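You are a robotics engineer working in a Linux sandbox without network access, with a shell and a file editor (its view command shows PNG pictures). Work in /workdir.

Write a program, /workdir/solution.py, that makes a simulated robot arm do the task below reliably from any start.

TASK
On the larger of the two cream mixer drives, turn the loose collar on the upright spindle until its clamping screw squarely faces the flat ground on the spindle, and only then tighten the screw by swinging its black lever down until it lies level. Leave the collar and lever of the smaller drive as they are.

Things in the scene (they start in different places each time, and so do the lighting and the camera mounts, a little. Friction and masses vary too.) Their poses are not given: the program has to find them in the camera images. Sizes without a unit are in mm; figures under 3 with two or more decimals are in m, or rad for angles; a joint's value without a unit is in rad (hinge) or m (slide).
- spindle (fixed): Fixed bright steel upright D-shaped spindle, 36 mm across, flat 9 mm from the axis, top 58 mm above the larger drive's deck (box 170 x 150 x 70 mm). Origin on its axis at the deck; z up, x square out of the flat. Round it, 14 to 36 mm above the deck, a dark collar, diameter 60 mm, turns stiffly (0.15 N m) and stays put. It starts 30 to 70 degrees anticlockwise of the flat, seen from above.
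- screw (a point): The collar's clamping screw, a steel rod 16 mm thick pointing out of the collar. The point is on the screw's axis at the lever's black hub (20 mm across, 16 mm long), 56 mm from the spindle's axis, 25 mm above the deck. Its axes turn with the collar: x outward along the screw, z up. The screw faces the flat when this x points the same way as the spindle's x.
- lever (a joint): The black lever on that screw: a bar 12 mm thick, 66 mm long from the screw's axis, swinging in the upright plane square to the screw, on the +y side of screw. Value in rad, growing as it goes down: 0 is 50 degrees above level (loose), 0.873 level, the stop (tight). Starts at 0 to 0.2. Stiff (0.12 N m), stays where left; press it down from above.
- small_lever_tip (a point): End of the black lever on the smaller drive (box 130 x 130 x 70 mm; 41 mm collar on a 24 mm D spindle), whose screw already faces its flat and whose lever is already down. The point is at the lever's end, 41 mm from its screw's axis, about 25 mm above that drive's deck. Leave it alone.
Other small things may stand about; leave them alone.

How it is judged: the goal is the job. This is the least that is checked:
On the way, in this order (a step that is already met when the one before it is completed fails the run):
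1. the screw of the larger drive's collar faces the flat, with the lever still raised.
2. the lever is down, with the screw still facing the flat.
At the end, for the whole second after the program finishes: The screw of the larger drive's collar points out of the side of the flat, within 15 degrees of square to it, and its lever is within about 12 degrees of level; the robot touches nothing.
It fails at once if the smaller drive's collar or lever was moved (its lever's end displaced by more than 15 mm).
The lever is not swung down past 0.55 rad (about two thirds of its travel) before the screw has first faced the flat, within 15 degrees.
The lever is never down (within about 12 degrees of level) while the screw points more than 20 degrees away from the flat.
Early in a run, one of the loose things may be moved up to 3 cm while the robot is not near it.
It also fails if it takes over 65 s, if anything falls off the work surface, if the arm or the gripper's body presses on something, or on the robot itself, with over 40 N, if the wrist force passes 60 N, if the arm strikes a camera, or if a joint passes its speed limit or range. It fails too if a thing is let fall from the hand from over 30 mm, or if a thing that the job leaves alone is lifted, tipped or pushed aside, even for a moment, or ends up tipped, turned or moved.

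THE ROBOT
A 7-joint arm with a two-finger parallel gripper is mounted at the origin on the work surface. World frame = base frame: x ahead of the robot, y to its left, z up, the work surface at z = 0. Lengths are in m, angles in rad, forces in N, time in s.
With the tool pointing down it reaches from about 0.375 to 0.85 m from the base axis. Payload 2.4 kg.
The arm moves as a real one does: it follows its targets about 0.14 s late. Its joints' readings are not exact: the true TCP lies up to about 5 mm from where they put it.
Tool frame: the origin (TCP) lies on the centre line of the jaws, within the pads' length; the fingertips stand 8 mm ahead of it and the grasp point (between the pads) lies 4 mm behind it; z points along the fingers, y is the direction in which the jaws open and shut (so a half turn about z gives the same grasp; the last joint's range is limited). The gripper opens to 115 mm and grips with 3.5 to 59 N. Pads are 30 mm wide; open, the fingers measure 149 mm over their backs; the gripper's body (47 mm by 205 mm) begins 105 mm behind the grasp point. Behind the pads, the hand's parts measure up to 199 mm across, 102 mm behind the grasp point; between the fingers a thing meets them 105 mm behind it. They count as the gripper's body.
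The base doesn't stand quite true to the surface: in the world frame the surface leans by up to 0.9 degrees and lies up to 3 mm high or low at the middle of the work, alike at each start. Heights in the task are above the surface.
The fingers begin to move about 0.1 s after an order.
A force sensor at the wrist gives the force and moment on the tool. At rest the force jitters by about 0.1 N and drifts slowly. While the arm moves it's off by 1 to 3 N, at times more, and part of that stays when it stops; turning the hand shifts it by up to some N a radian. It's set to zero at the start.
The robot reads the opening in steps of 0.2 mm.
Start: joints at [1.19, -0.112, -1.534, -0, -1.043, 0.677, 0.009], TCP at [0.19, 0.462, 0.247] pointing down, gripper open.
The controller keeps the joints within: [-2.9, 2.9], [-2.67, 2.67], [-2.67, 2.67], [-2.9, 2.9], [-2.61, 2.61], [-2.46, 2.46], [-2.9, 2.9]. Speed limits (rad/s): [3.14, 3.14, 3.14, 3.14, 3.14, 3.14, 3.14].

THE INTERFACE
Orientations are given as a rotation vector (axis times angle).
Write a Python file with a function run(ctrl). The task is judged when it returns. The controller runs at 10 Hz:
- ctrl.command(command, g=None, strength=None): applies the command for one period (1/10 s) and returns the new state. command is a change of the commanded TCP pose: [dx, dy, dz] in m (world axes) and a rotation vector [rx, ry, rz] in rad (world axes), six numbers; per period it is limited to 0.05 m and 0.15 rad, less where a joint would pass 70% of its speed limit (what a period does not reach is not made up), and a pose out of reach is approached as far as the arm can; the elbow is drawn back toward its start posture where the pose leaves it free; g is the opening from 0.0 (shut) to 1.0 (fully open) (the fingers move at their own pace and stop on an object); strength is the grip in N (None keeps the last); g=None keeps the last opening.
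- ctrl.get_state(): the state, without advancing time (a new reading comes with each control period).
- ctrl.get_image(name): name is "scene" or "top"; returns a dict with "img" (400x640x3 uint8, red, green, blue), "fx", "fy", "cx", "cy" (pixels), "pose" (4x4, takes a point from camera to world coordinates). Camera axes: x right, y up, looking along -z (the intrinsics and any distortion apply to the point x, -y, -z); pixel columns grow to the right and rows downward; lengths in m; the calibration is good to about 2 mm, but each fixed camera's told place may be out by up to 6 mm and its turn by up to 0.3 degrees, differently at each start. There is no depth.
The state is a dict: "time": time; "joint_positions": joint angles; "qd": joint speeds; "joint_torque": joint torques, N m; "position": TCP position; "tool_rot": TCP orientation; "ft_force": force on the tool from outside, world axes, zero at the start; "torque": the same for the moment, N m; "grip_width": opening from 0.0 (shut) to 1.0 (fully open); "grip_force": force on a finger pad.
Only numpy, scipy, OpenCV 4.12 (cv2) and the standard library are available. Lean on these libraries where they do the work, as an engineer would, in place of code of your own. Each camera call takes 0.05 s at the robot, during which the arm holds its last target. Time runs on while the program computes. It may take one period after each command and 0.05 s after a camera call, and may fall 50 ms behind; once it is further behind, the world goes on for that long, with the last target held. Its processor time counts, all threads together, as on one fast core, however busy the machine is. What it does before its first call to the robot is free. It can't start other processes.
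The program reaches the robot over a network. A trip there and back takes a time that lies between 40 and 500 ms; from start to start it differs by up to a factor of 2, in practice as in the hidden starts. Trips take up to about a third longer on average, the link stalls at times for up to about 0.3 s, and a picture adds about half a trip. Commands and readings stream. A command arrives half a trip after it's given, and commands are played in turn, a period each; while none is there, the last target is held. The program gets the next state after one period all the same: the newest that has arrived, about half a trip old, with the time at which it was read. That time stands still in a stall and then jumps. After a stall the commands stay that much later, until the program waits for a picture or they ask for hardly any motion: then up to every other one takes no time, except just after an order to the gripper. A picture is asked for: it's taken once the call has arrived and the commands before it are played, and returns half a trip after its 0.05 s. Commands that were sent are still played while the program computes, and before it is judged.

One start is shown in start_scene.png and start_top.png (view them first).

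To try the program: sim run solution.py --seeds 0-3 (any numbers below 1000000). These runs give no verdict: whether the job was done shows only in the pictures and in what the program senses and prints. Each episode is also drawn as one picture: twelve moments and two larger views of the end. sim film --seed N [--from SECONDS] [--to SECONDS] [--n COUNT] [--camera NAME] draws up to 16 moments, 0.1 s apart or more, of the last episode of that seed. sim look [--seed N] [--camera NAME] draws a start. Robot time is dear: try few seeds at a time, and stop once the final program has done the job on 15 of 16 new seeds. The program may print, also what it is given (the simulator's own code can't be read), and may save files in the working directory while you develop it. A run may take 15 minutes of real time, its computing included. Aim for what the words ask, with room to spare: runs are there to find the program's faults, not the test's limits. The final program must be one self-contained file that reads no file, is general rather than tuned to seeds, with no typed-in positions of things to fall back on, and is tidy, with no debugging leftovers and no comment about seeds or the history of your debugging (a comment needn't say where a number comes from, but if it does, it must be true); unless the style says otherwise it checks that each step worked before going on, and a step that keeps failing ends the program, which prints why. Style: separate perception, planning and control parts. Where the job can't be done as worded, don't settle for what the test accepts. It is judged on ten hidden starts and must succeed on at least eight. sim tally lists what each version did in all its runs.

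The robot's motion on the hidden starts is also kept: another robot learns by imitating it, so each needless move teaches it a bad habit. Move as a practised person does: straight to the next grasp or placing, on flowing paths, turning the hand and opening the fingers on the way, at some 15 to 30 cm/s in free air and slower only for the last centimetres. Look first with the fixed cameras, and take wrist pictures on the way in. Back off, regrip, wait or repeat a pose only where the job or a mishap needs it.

View /workdir/start_scene.png

View /workdir/start_top.png

```bash
cd /workdir; ls -la; sim --help; sim run --help; sim look --help; sim film --help; nproc; python3 -V
```

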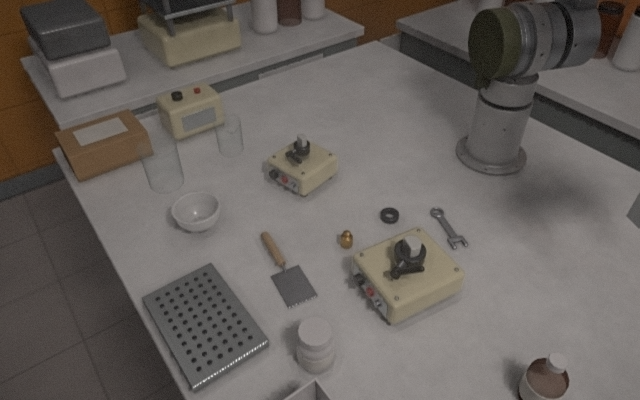

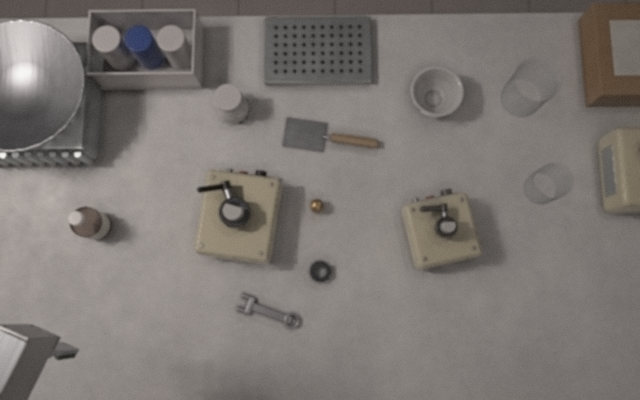

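```text
total 648
drwxr-xr-x  3 agent agent   4096 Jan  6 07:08 .
drwxr-xr-x 23 root  root    4096 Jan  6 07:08 ..
drwxr-xr-x  2 agent agent   4096 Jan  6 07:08 pics
-rw-r--r--  1 agent agent 338273 Jan  1  1970 start_scene.png
-rw-r--r--  1 agent agent 310655 Jan  1  1970 start_top.png
usage: sim [-h] {run,look,film,tally} ...

positional arguments:
  {run,look,film,tally}

options:
  -h, --help            show this help message and exit
usage: sim run [-h] [--seeds SEEDS] [--film] program

positional arguments:
  program

options:
  -h, --help     show this help message and exit
  --seeds SEEDS
  --film
usage: sim look [-h] [--seed SEED] [--camera CAMERA]

options:
  -h, --help       show this help message and exit
  --seed SEED
  --camera CAMERA
usage: sim film [-h] [--seed SEED] [--from START] [--to STOP] [--n N]
                [--camera CAMERA]

options:
  -h, --help       show this help message and exit
  --seed SEED
  --from START
  --to STOP
  --n N
  --camera CAMERA
4
Python 3.13.15
```

```bash
cd /workdir; mkdir -p data; cat > grab.py <<'E'
import pickle,time,os,numpy as np
def run(ctrl):
    s=ctrl.get_state(); 
    d={n:ctrl.get_image(n) for n in ("scene","top")}
    d['state']=s
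    k=len(os.listdir('/workdir/data'))
    pickle.dump(d,open(f'/workdir/data/g{k}.pkl','wb'))
    print(k,s)
    for n in ("scene","top"): print({a:b for a,b in d[n].items() if a!='img'})
    print(ctrl.get_state()['time'])
E
sim run grab.py --seeds 0-1; ls data pics; sim look --seed 2; sim tally
```

```text
seed 0: ran (1.93 s)
  peaks (forces smoothed over 0.04 s; joint_speed as a share of its limit): {'wrist_N': 1.14, 'joint_speed': 0.01}
  printed:
    0 {'time': 0.0, 'joint_positions': array([ 1.18971269e+00, -1.06682541e-01, -1.54423777e+00,  1.34499515e-03,
           -1.04536128e+00,  6.76660656e-01,  8.85905969e-03]), 'qd': array([-0.00463859,  0.01933524, -0.02805114,  0.00333668, -0.00965669,
            0.00810301,  0.0005745 ]), 'joint_torque': array([ 1.45882509e-01, -3.36839482e+01,  3.90508932e+01, -1.67339044e+00,
            2.72643758e+00,  1.15229190e-01,  6.85119505e-03]), 'position': array([0.18731723, 0.45739047, 0.23803742]), 'tool_rot': array([ 1.74051792, -2.59657824,  0.01413722]), 'ft_force': array([0., 0., 0.]), 'torque': array([-0.00375669, -0.00242997, -0.00565066]), 'grip_force': 0.0, 'grip_width': 0.9993062781824489}
    {'fx': 476.7879007762008, 'fy': 476.7879007762008, 'cx': 322.39176751580743, 'cy': 193.1453727829069, 'pose': array([[-7.78485006e-01, -4.25791035e-01,  4.61154084e-01,
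             9.82353330e-01],
           [ 6.27662625e-01, -5.29100021e-01,  5.71045354e-01,
             5.54115320e-01],
           [ 8.50643292e-04,  7.33999429e-01,  6.79149552e-01,
             7.96907536e-01],
           [ 0.00000000e+00,  0.00000000e+00,  0.00000000e+00,
             1.00000000e+00]])}
    {'fx': 620.1411105814715, 'fy': 620.1411105814715, 'cx': 323.10256792132657, 'cy': 194.76427388373767, 'pose': array([[ 1.08764630e-02,  9.82082654e-01, -1.88136556e-01,
             3.18111374e-01],
           [-9.99922886e-01,  1.18097853e-02,  3.84062016e-03,
            -7.08200535e-04],
           [ 5.99365878e-03,  1.88080276e-01,  9.82135370e-01,
             1.27103605e+00],
           [ 0.00000000e+00,  0.00000000e+00,  0.00000000e+00,
             1.00000000e+00]])}
    0.55
seed 1: ran (2.13 s)
  peaks (forces smoothed over 0.04 s; joint_speed as a share of its limit): {'wrist_N': 1.14, 'joint_speed': 0.01}
  printed:
    1 {'time': 0.0, 'joint_positions': array([ 1.18974996e+00, -1.06648384e-01, -1.54428975e+00,  1.30789549e-03,
           -1.04535075e+00,  6.76759241e-01,  8.78538998e-03]), 'qd': array([-0.00431591,  0.02015472, -0.02384123,  0.00524561, -0.00937971,
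            0.00642808,  0.00120668]), 'joint_torque': array([ 1.46839416e-01, -3.36768279e+01,  3.90543162e+01, -1.66491452e+00,
            2.73278025e+00,  1.17963883e-01,  6.73971032e-03]), 'position': array([0.1872961 , 0.45734007, 0.23799509]), 'tool_rot': array([ 1.74058596, -2.5963831 ,  0.01433718]), 'ft_force': array([0., 0., 0.]), 'torque': array([ 0.00557613, -0.01275792,  0.00377456]), 'grip_force': 0.0, 'grip_width': 0.9993062781824489}
    {'fx': 476.7879007762008, 'fy': 476.7879007762008, 'cx': 322.39176751580743, 'cy': 193.1453727829069, 'pose': array([[-0.80410499, -0.42188093,  0.4188456 ,  0.96650283],
           [ 0.59406571, -0.54370303,  0.59285154,  0.57486523],
           [-0.02238514,  0.72553669,  0.68781932,  0.79717753],
           [ 0.        ,  0.        ,  0.        ,  1.        ]])}
    {'fx': 620.1411105814715, 'fy': 620.1411105814715, 'cx': 323.10256792132657, 'cy': 194.76427388373767, 'pose': array([[ 0.01399067,  0.98096277, -0.19369126,  0.31753991],
           [-0.99938108,  0.01997123,  0.02895858,  0.01987332],
           [ 0.03227554,  0.19316623,  0.98063505,  1.25281421],
           [ 0.        ,  0.        ,  0.        ,  1.        ]])}
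    0.7
2 run
data:
g0.pkl
g1.pkl

pics:
picture: /workdir/pics/look_1.png
version 1, grab.py: 2 runs, on seeds 0-1; peak wrist force 1 N, highest fall 0 mm, largest shift of a thing to be left alone 0 mm
The program as it stands hasn't run.
```

```bash
cd /workdir; sim run grab.py --seeds 2-11 | grep -E "^seed|^    [0-9.]+$"; cat > crop.py <<'E'
import pickle,cv2,numpy as np,sys
rows=[]
for k in range(12):
    d=pickle.load(open(f'data/g{k}.pkl','rb'))
    rows.append(np.hstack([d['scene']['img'],d['top']['img']]))
for j in range(2):
    cv2.imwrite(f'all{j}.png',cv2.resize(np.vstack([np.hstack(rows[j*6+i*2:j*6+i*2+2]) for i in range(3)]),None,fx=.75,fy=.75,interpolation=cv2.INTER_AREA)[...,::-1])
E
python3 crop.py
```

View /workdir/all0.png

View /workdir/all1.png

View /workdir/pics/look_1.png

```text
seed 2: ran (2.07 s)
    0.6417
seed 3: ran (2.09 s)
    0.6833
seed 4: ran (1.92 s)
    0.5417
seed 5: ran (1.97 s)
    0.575
seed 6: ran (2.09 s)
    0.675
seed 7: ran (2.18 s)
    0.75
seed 8: ran (2.16 s)
    0.7417
seed 9: ran (1.95 s)
    0.5583
seed 10: ran (2.03 s)
    0.625
seed 11: ran (2.26 s)
    0.8167
```

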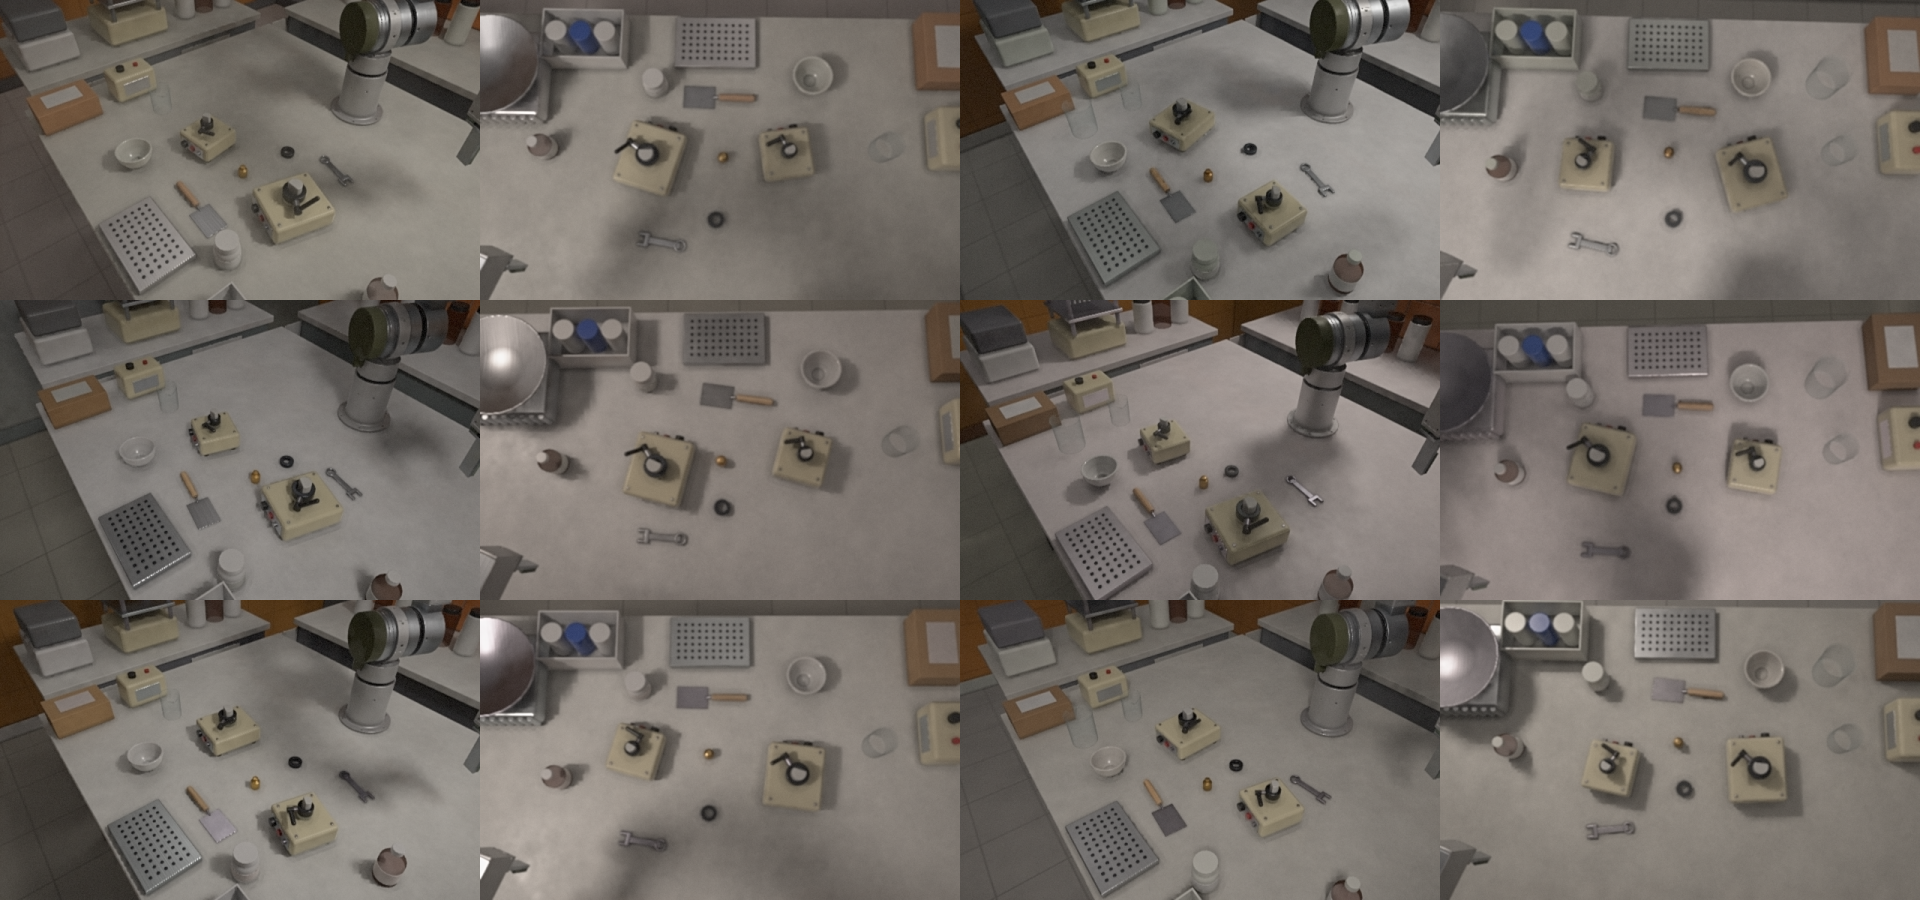

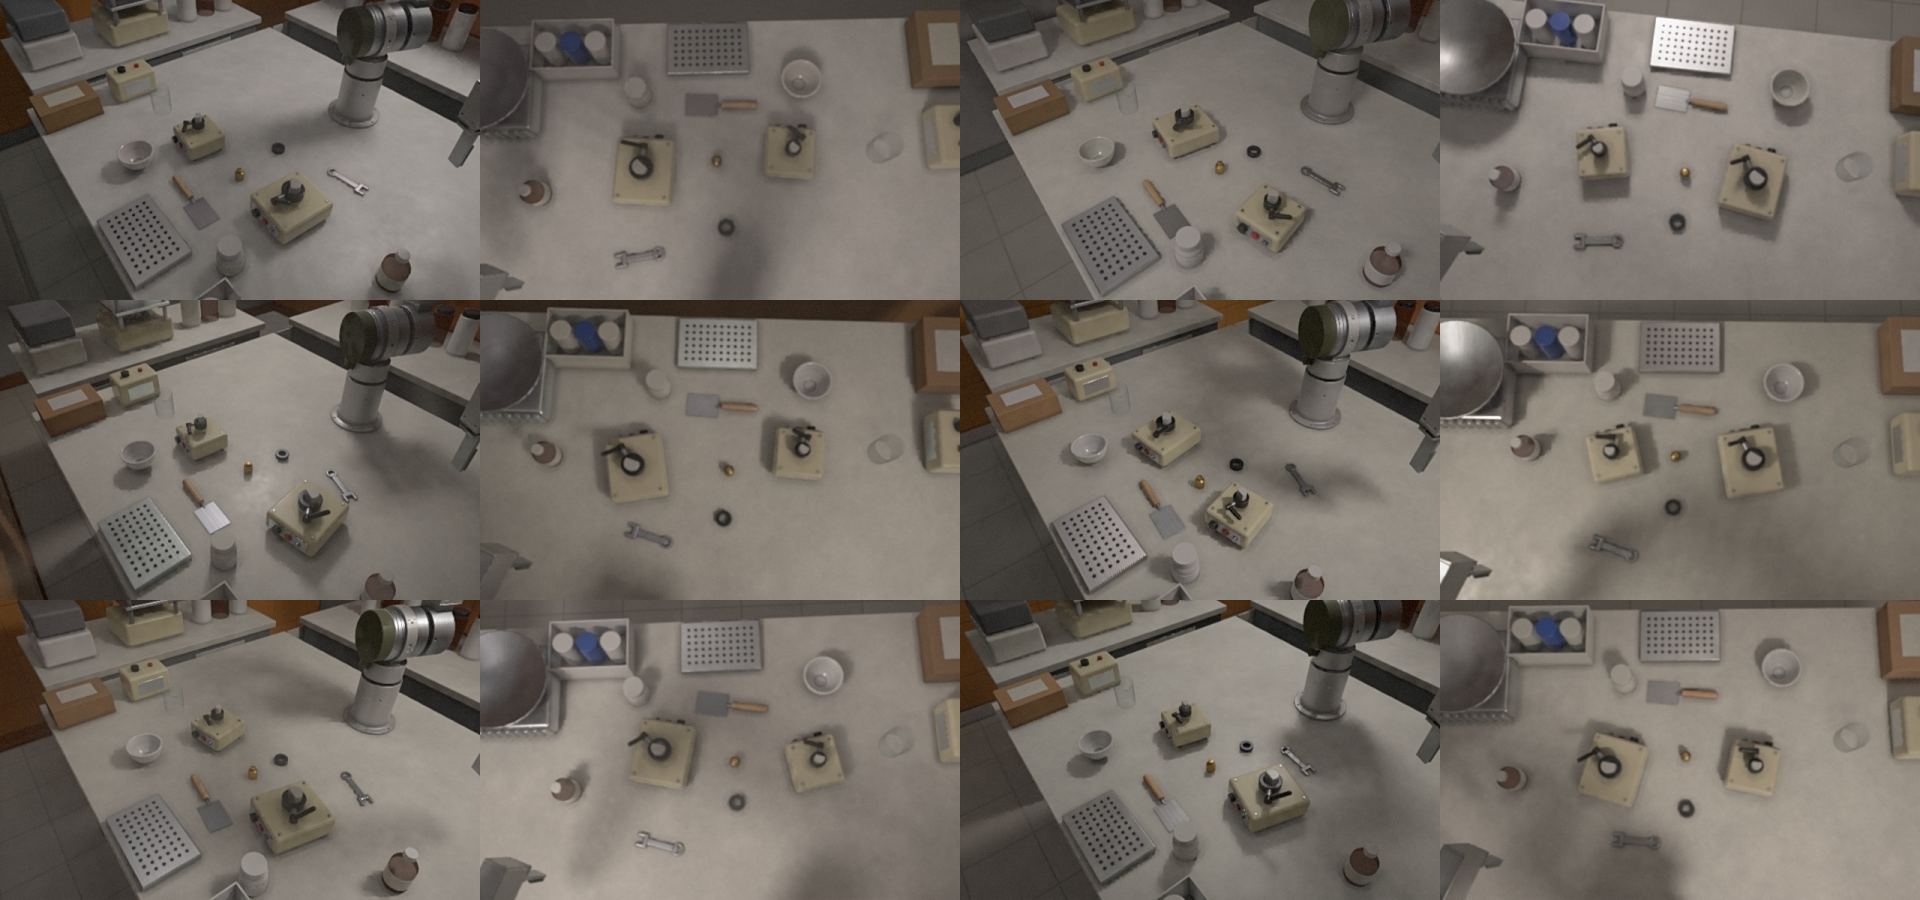

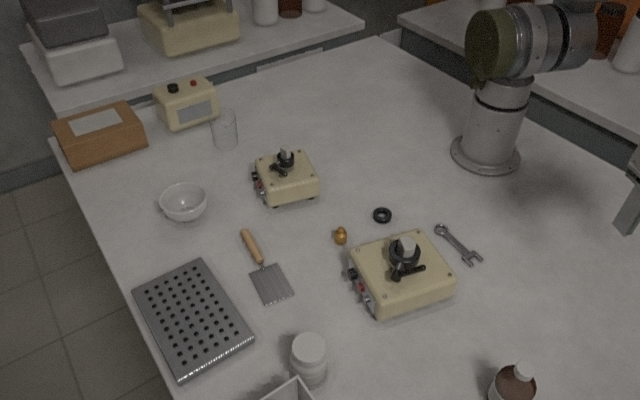

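```bash
cd /workdir; cat > util.py <<'E'
import pickle,cv2,numpy as np
def load(k): return pickle.load(open(f'/workdir/data/g{k}.pkl','rb'))
def proj(c,P):
    T=c['pose'];q=(np.asarray(P)-T[:3,3])@T[:3,:3]
    return np.stack([c['cx']+c['fx']*q[...,0]/-q[...,2],c['cy']-c['fy']*q[...,1]/-q[...,2]],-1)
def ortho(c,z,x0,y0,half,res,interp=cv2.INTER_CUBIC):
    g=np.arange(-half,half,res)
    Y,X=np.meshgrid(y0-g,x0-g)
    uv=proj(c,np.stack([X,Y,np.full_like(X,z)],-1)).astype('f4')
    return cv2.remap(c['img'],uv[...,0],uv[...,1],interp),X,Y
def rough(d):
    im,X,Y=ortho(d['top'],.07,.55,0,.4,.002,cv2.INTER_LINEAR)
    f=cv2.GaussianBlur(im.astype('f4'),(0,0),1.5)
    y=(f[...,0]+f[...,1])/2
    s=(y-f[...,2])/(y+10); s-=np.median(s)
    m=((s>.09)&(f[...,0]<1.2*f[...,1])).astype('u1')
    cs,_=cv2.findContours(m,0,1)
    out=[]
    for c in cs:
        (u,v),(w,h),a=cv2.minAreaRect(c)
        if min(w,h)>50: out.append((w*h,X[int(v),int(u)],Y[int(v),int(u)],w*2,h*2,a))
    return sorted(out)[::-1]
E
cat > crop.py <<'E'
from util import *
T=[];S=[]
for k in range(12):
    d=load(k); r=rough(d); print(k,np.round(r,3).tolist())
    x,y=r[0][1:3]
    for n,L in(('top',T),('scene',S)):
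        u,v=np.round(proj(d[n],[x,y,.09])).astype(int)
        im=d[n]['img'][v-48:v+48,u-48:u+48].astype('f4')
        im=np.clip(im*200/np.percentile(im,97),0,255).astype('u1')
        L.append(cv2.resize(im,None,fx=5,fy=5,interpolation=cv2.INTER_CUBIC))
for n,L in(('top',T),('scene',S)):
    cv2.imwrite(n+'_z.png',np.vstack([np.hstack(L[i*4:i*4+4]) for i in range(3)])[...,::-1])
E
python3 crop.py
```

View /workdir/top_z.png

View /workdir/scene_z.png

```text
0 [[5443.484, 0.516, 0.182, 141.144, 154.268, 17.354], [3360.0, 0.53, -0.172, 120.0, 112.0, 90.0]]
1 [[6090.691, 0.486, -0.192, 167.868, 145.131, 74.578], [4032.0, 0.502, 0.232, 128.0, 126.0, 90.0]]
2 [[6477.554, 0.488, 0.188, 152.769, 169.604, 13.241], [4001.692, 0.518, -0.184, 123.314, 129.805, 15.255]]
3 [[5994.16, 0.542, 0.198, 143.813, 166.721, 15.124], [3960.0, 0.512, -0.202, 122.376, 129.437, 11.31]]
4 [[5980.0, 0.466, -0.204, 141.421, 169.14, 8.13], [3983.659, 0.534, 0.212, 125.548, 126.921, 15.945]]
5 [[5603.35, 0.472, -0.204, 167.44, 133.859, 88.091], [3425.846, 0.464, 0.178, 119.239, 114.924, 11.31]]
6 [[5770.034, 0.506, 0.188, 142.085, 162.439, 3.814], [3718.935, 0.546, -0.19, 120.787, 123.157, 5.44]]
7 [[5875.805, 0.488, -0.176, 139.9, 168.0, 9.866], [3743.385, 0.512, 0.22, 123.945, 120.808, 78.69]]
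8 [[4935.892, 0.488, 0.224, 151.245, 130.54, 79.563]]
9 []
Traceback (most recent call last):
  File "/workdir/crop.py", line 5, in <module>
    x,y=r[0][1:3]
        ~^^^
IndexError: list index out of range
```

```text
The path /workdir/top_z.png does not exist. Please provide a valid path.
```

```text
The path /workdir/scene_z.png does not exist. Please provide a valid path.
```

```bash
cd /workdir; cat > c2.py <<'E'
from util import *
L=[]
for k in range(12):
    d=load(k)
    im,X,Y=ortho(d['top'],.07,.55,0,.4,.002,cv2.INTER_LINEAR)
    f=cv2.GaussianBlur(im.astype('f4'),(0,0),1.5)
    s=np.log((f[...,1]+5)/(f[...,2]+5)); s-=np.median(s)
    L.append(np.clip(s*600+40,0,255).astype('u1'))
cv2.imwrite('o.png',np.vstack([np.hstack(L[i*4:i*4+4]) for i in range(3)]))
E
python3 c2.py
```

View /workdir/o.png

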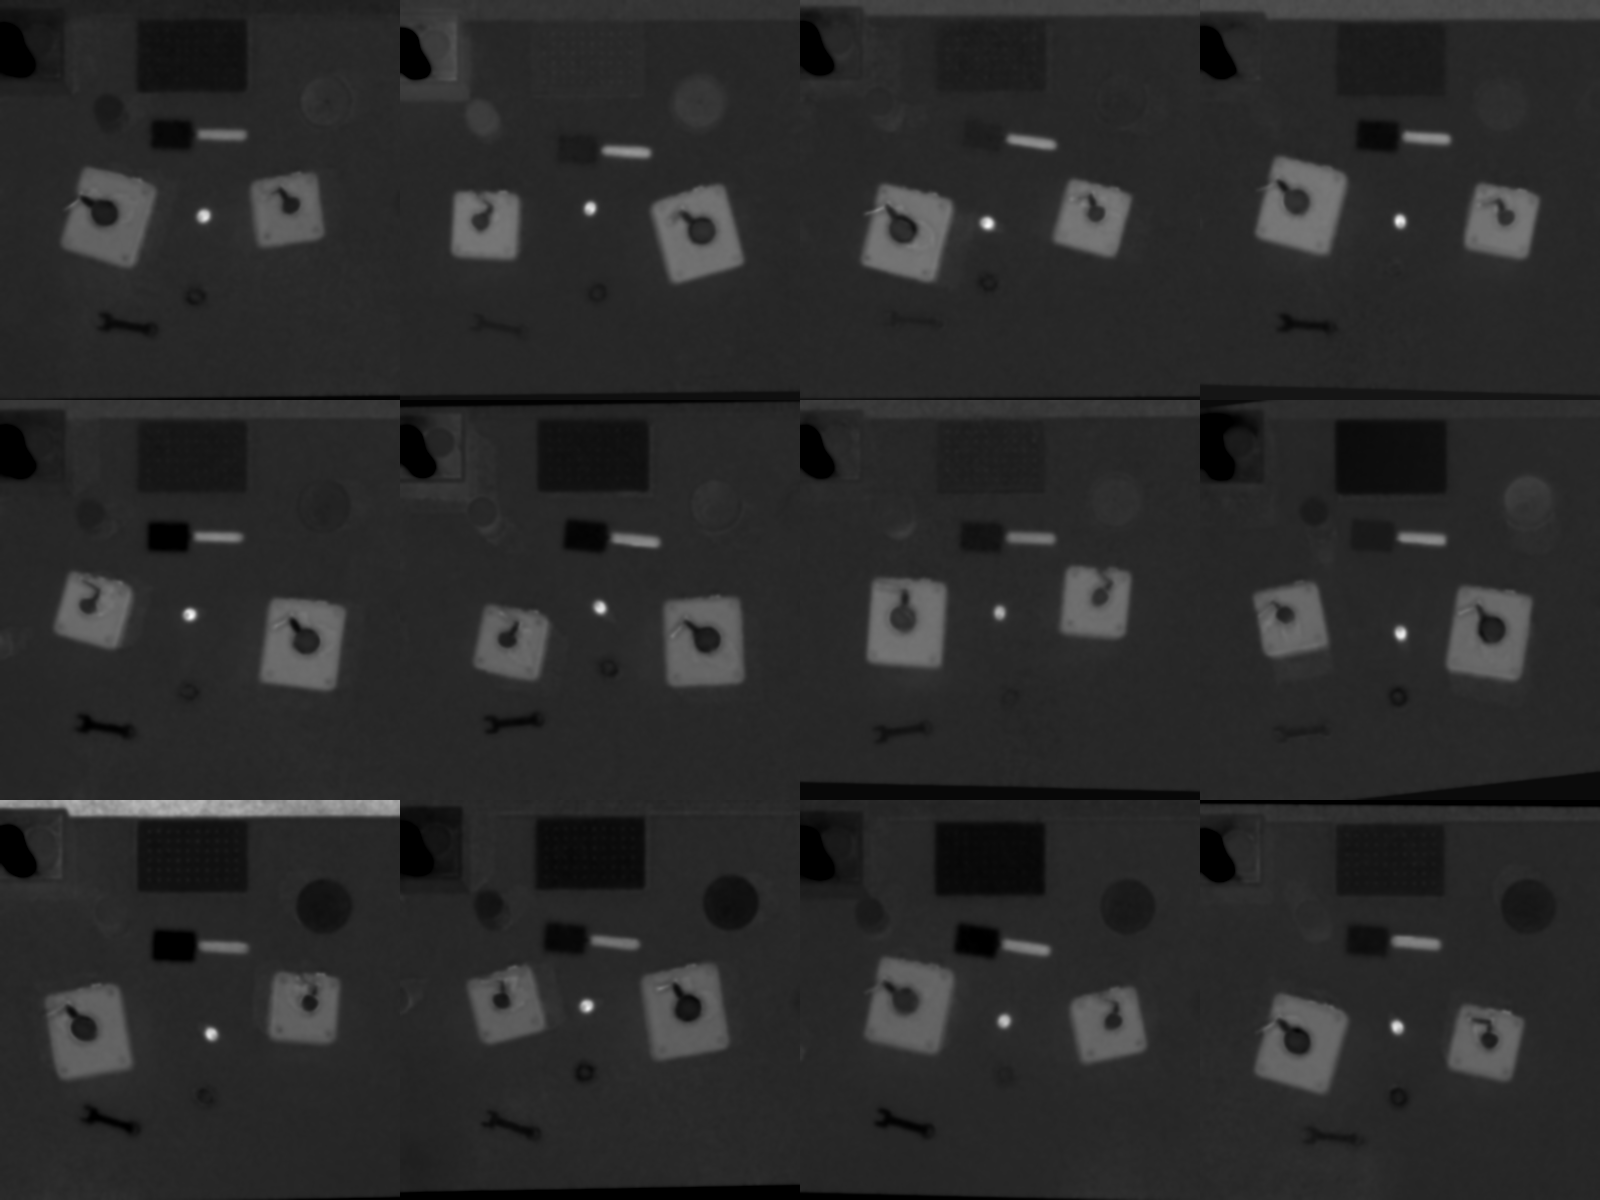

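```bash
cd /workdir; python3 - <<'E'
s=open('util.py').read()
a=s.index("    y=(f[");b=s.index("    cs,_")
s=s[:a]+"    s=np.log((f[...,1]+5)/(f[...,2]+5)); s-=np.median(s)\n    m=(s>.05).astype('u1')\n"+s[b:]
s=s.replace("min(w,h)>50","min(w,h)>50 and max(w,h)<100")
open('util.py','w').write(s)
E
python3 crop.py
```

View /workdir/top_z.png

View /workdir/scene_z.png

```text
0 [[7305.549, 0.522, 0.186, 163.037, 179.237, 17.65], [4791.157, 0.534, -0.172, 138.723, 138.15, 80.838]]
1 [[6925.815, 0.486, -0.192, 176.643, 156.832, 74.578], [4672.392, 0.504, 0.23, 134.861, 138.584, 2.603]]
2 [[7576.47, 0.49, 0.19, 169.775, 178.506, 14.036], [4731.523, 0.518, -0.184, 134.365, 140.856, 15.255]]
3 [[7188.881, 0.542, 0.2, 161.529, 178.021, 14.036], [4749.844, 0.51, -0.202, 134.773, 140.973, 11.768]]
4 [[6824.166, 0.466, -0.204, 154.096, 177.141, 7.524], [4705.445, 0.534, 0.212, 137.89, 136.498, 15.524]]
5 [[6912.666, 0.47, -0.206, 178.496, 154.909, 86.906], [4710.649, 0.468, 0.178, 136.122, 138.424, 9.462]]
6 [[6752.193, 0.508, 0.188, 152.611, 176.978, 4.086], [4668.522, 0.548, -0.19, 132.668, 140.758, 5.356]]
7 [[6929.272, 0.488, -0.178, 153.549, 180.51, 9.462], [4623.942, 0.512, 0.22, 140.062, 132.054, 78.366]]
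8 [[6845.824, 0.49, 0.226, 178.633, 153.294, 79.824], [4662.545, 0.538, -0.206, 134.077, 139.1, 4.236]]
9 [[6887.638, 0.53, -0.168, 178.029, 154.754, 80.754], [4612.342, 0.544, 0.188, 138.615, 133.097, 74.578]]
10 [[6875.078, 0.542, 0.182, 156.501, 175.72, 11.31], [4725.45, 0.504, -0.214, 137.06, 137.909, 77.735]]
11 [[7059.711, 0.468, 0.202, 160.29, 176.174, 16.113], [4630.587, 0.47, -0.17, 133.412, 138.835, 12.529]]
```

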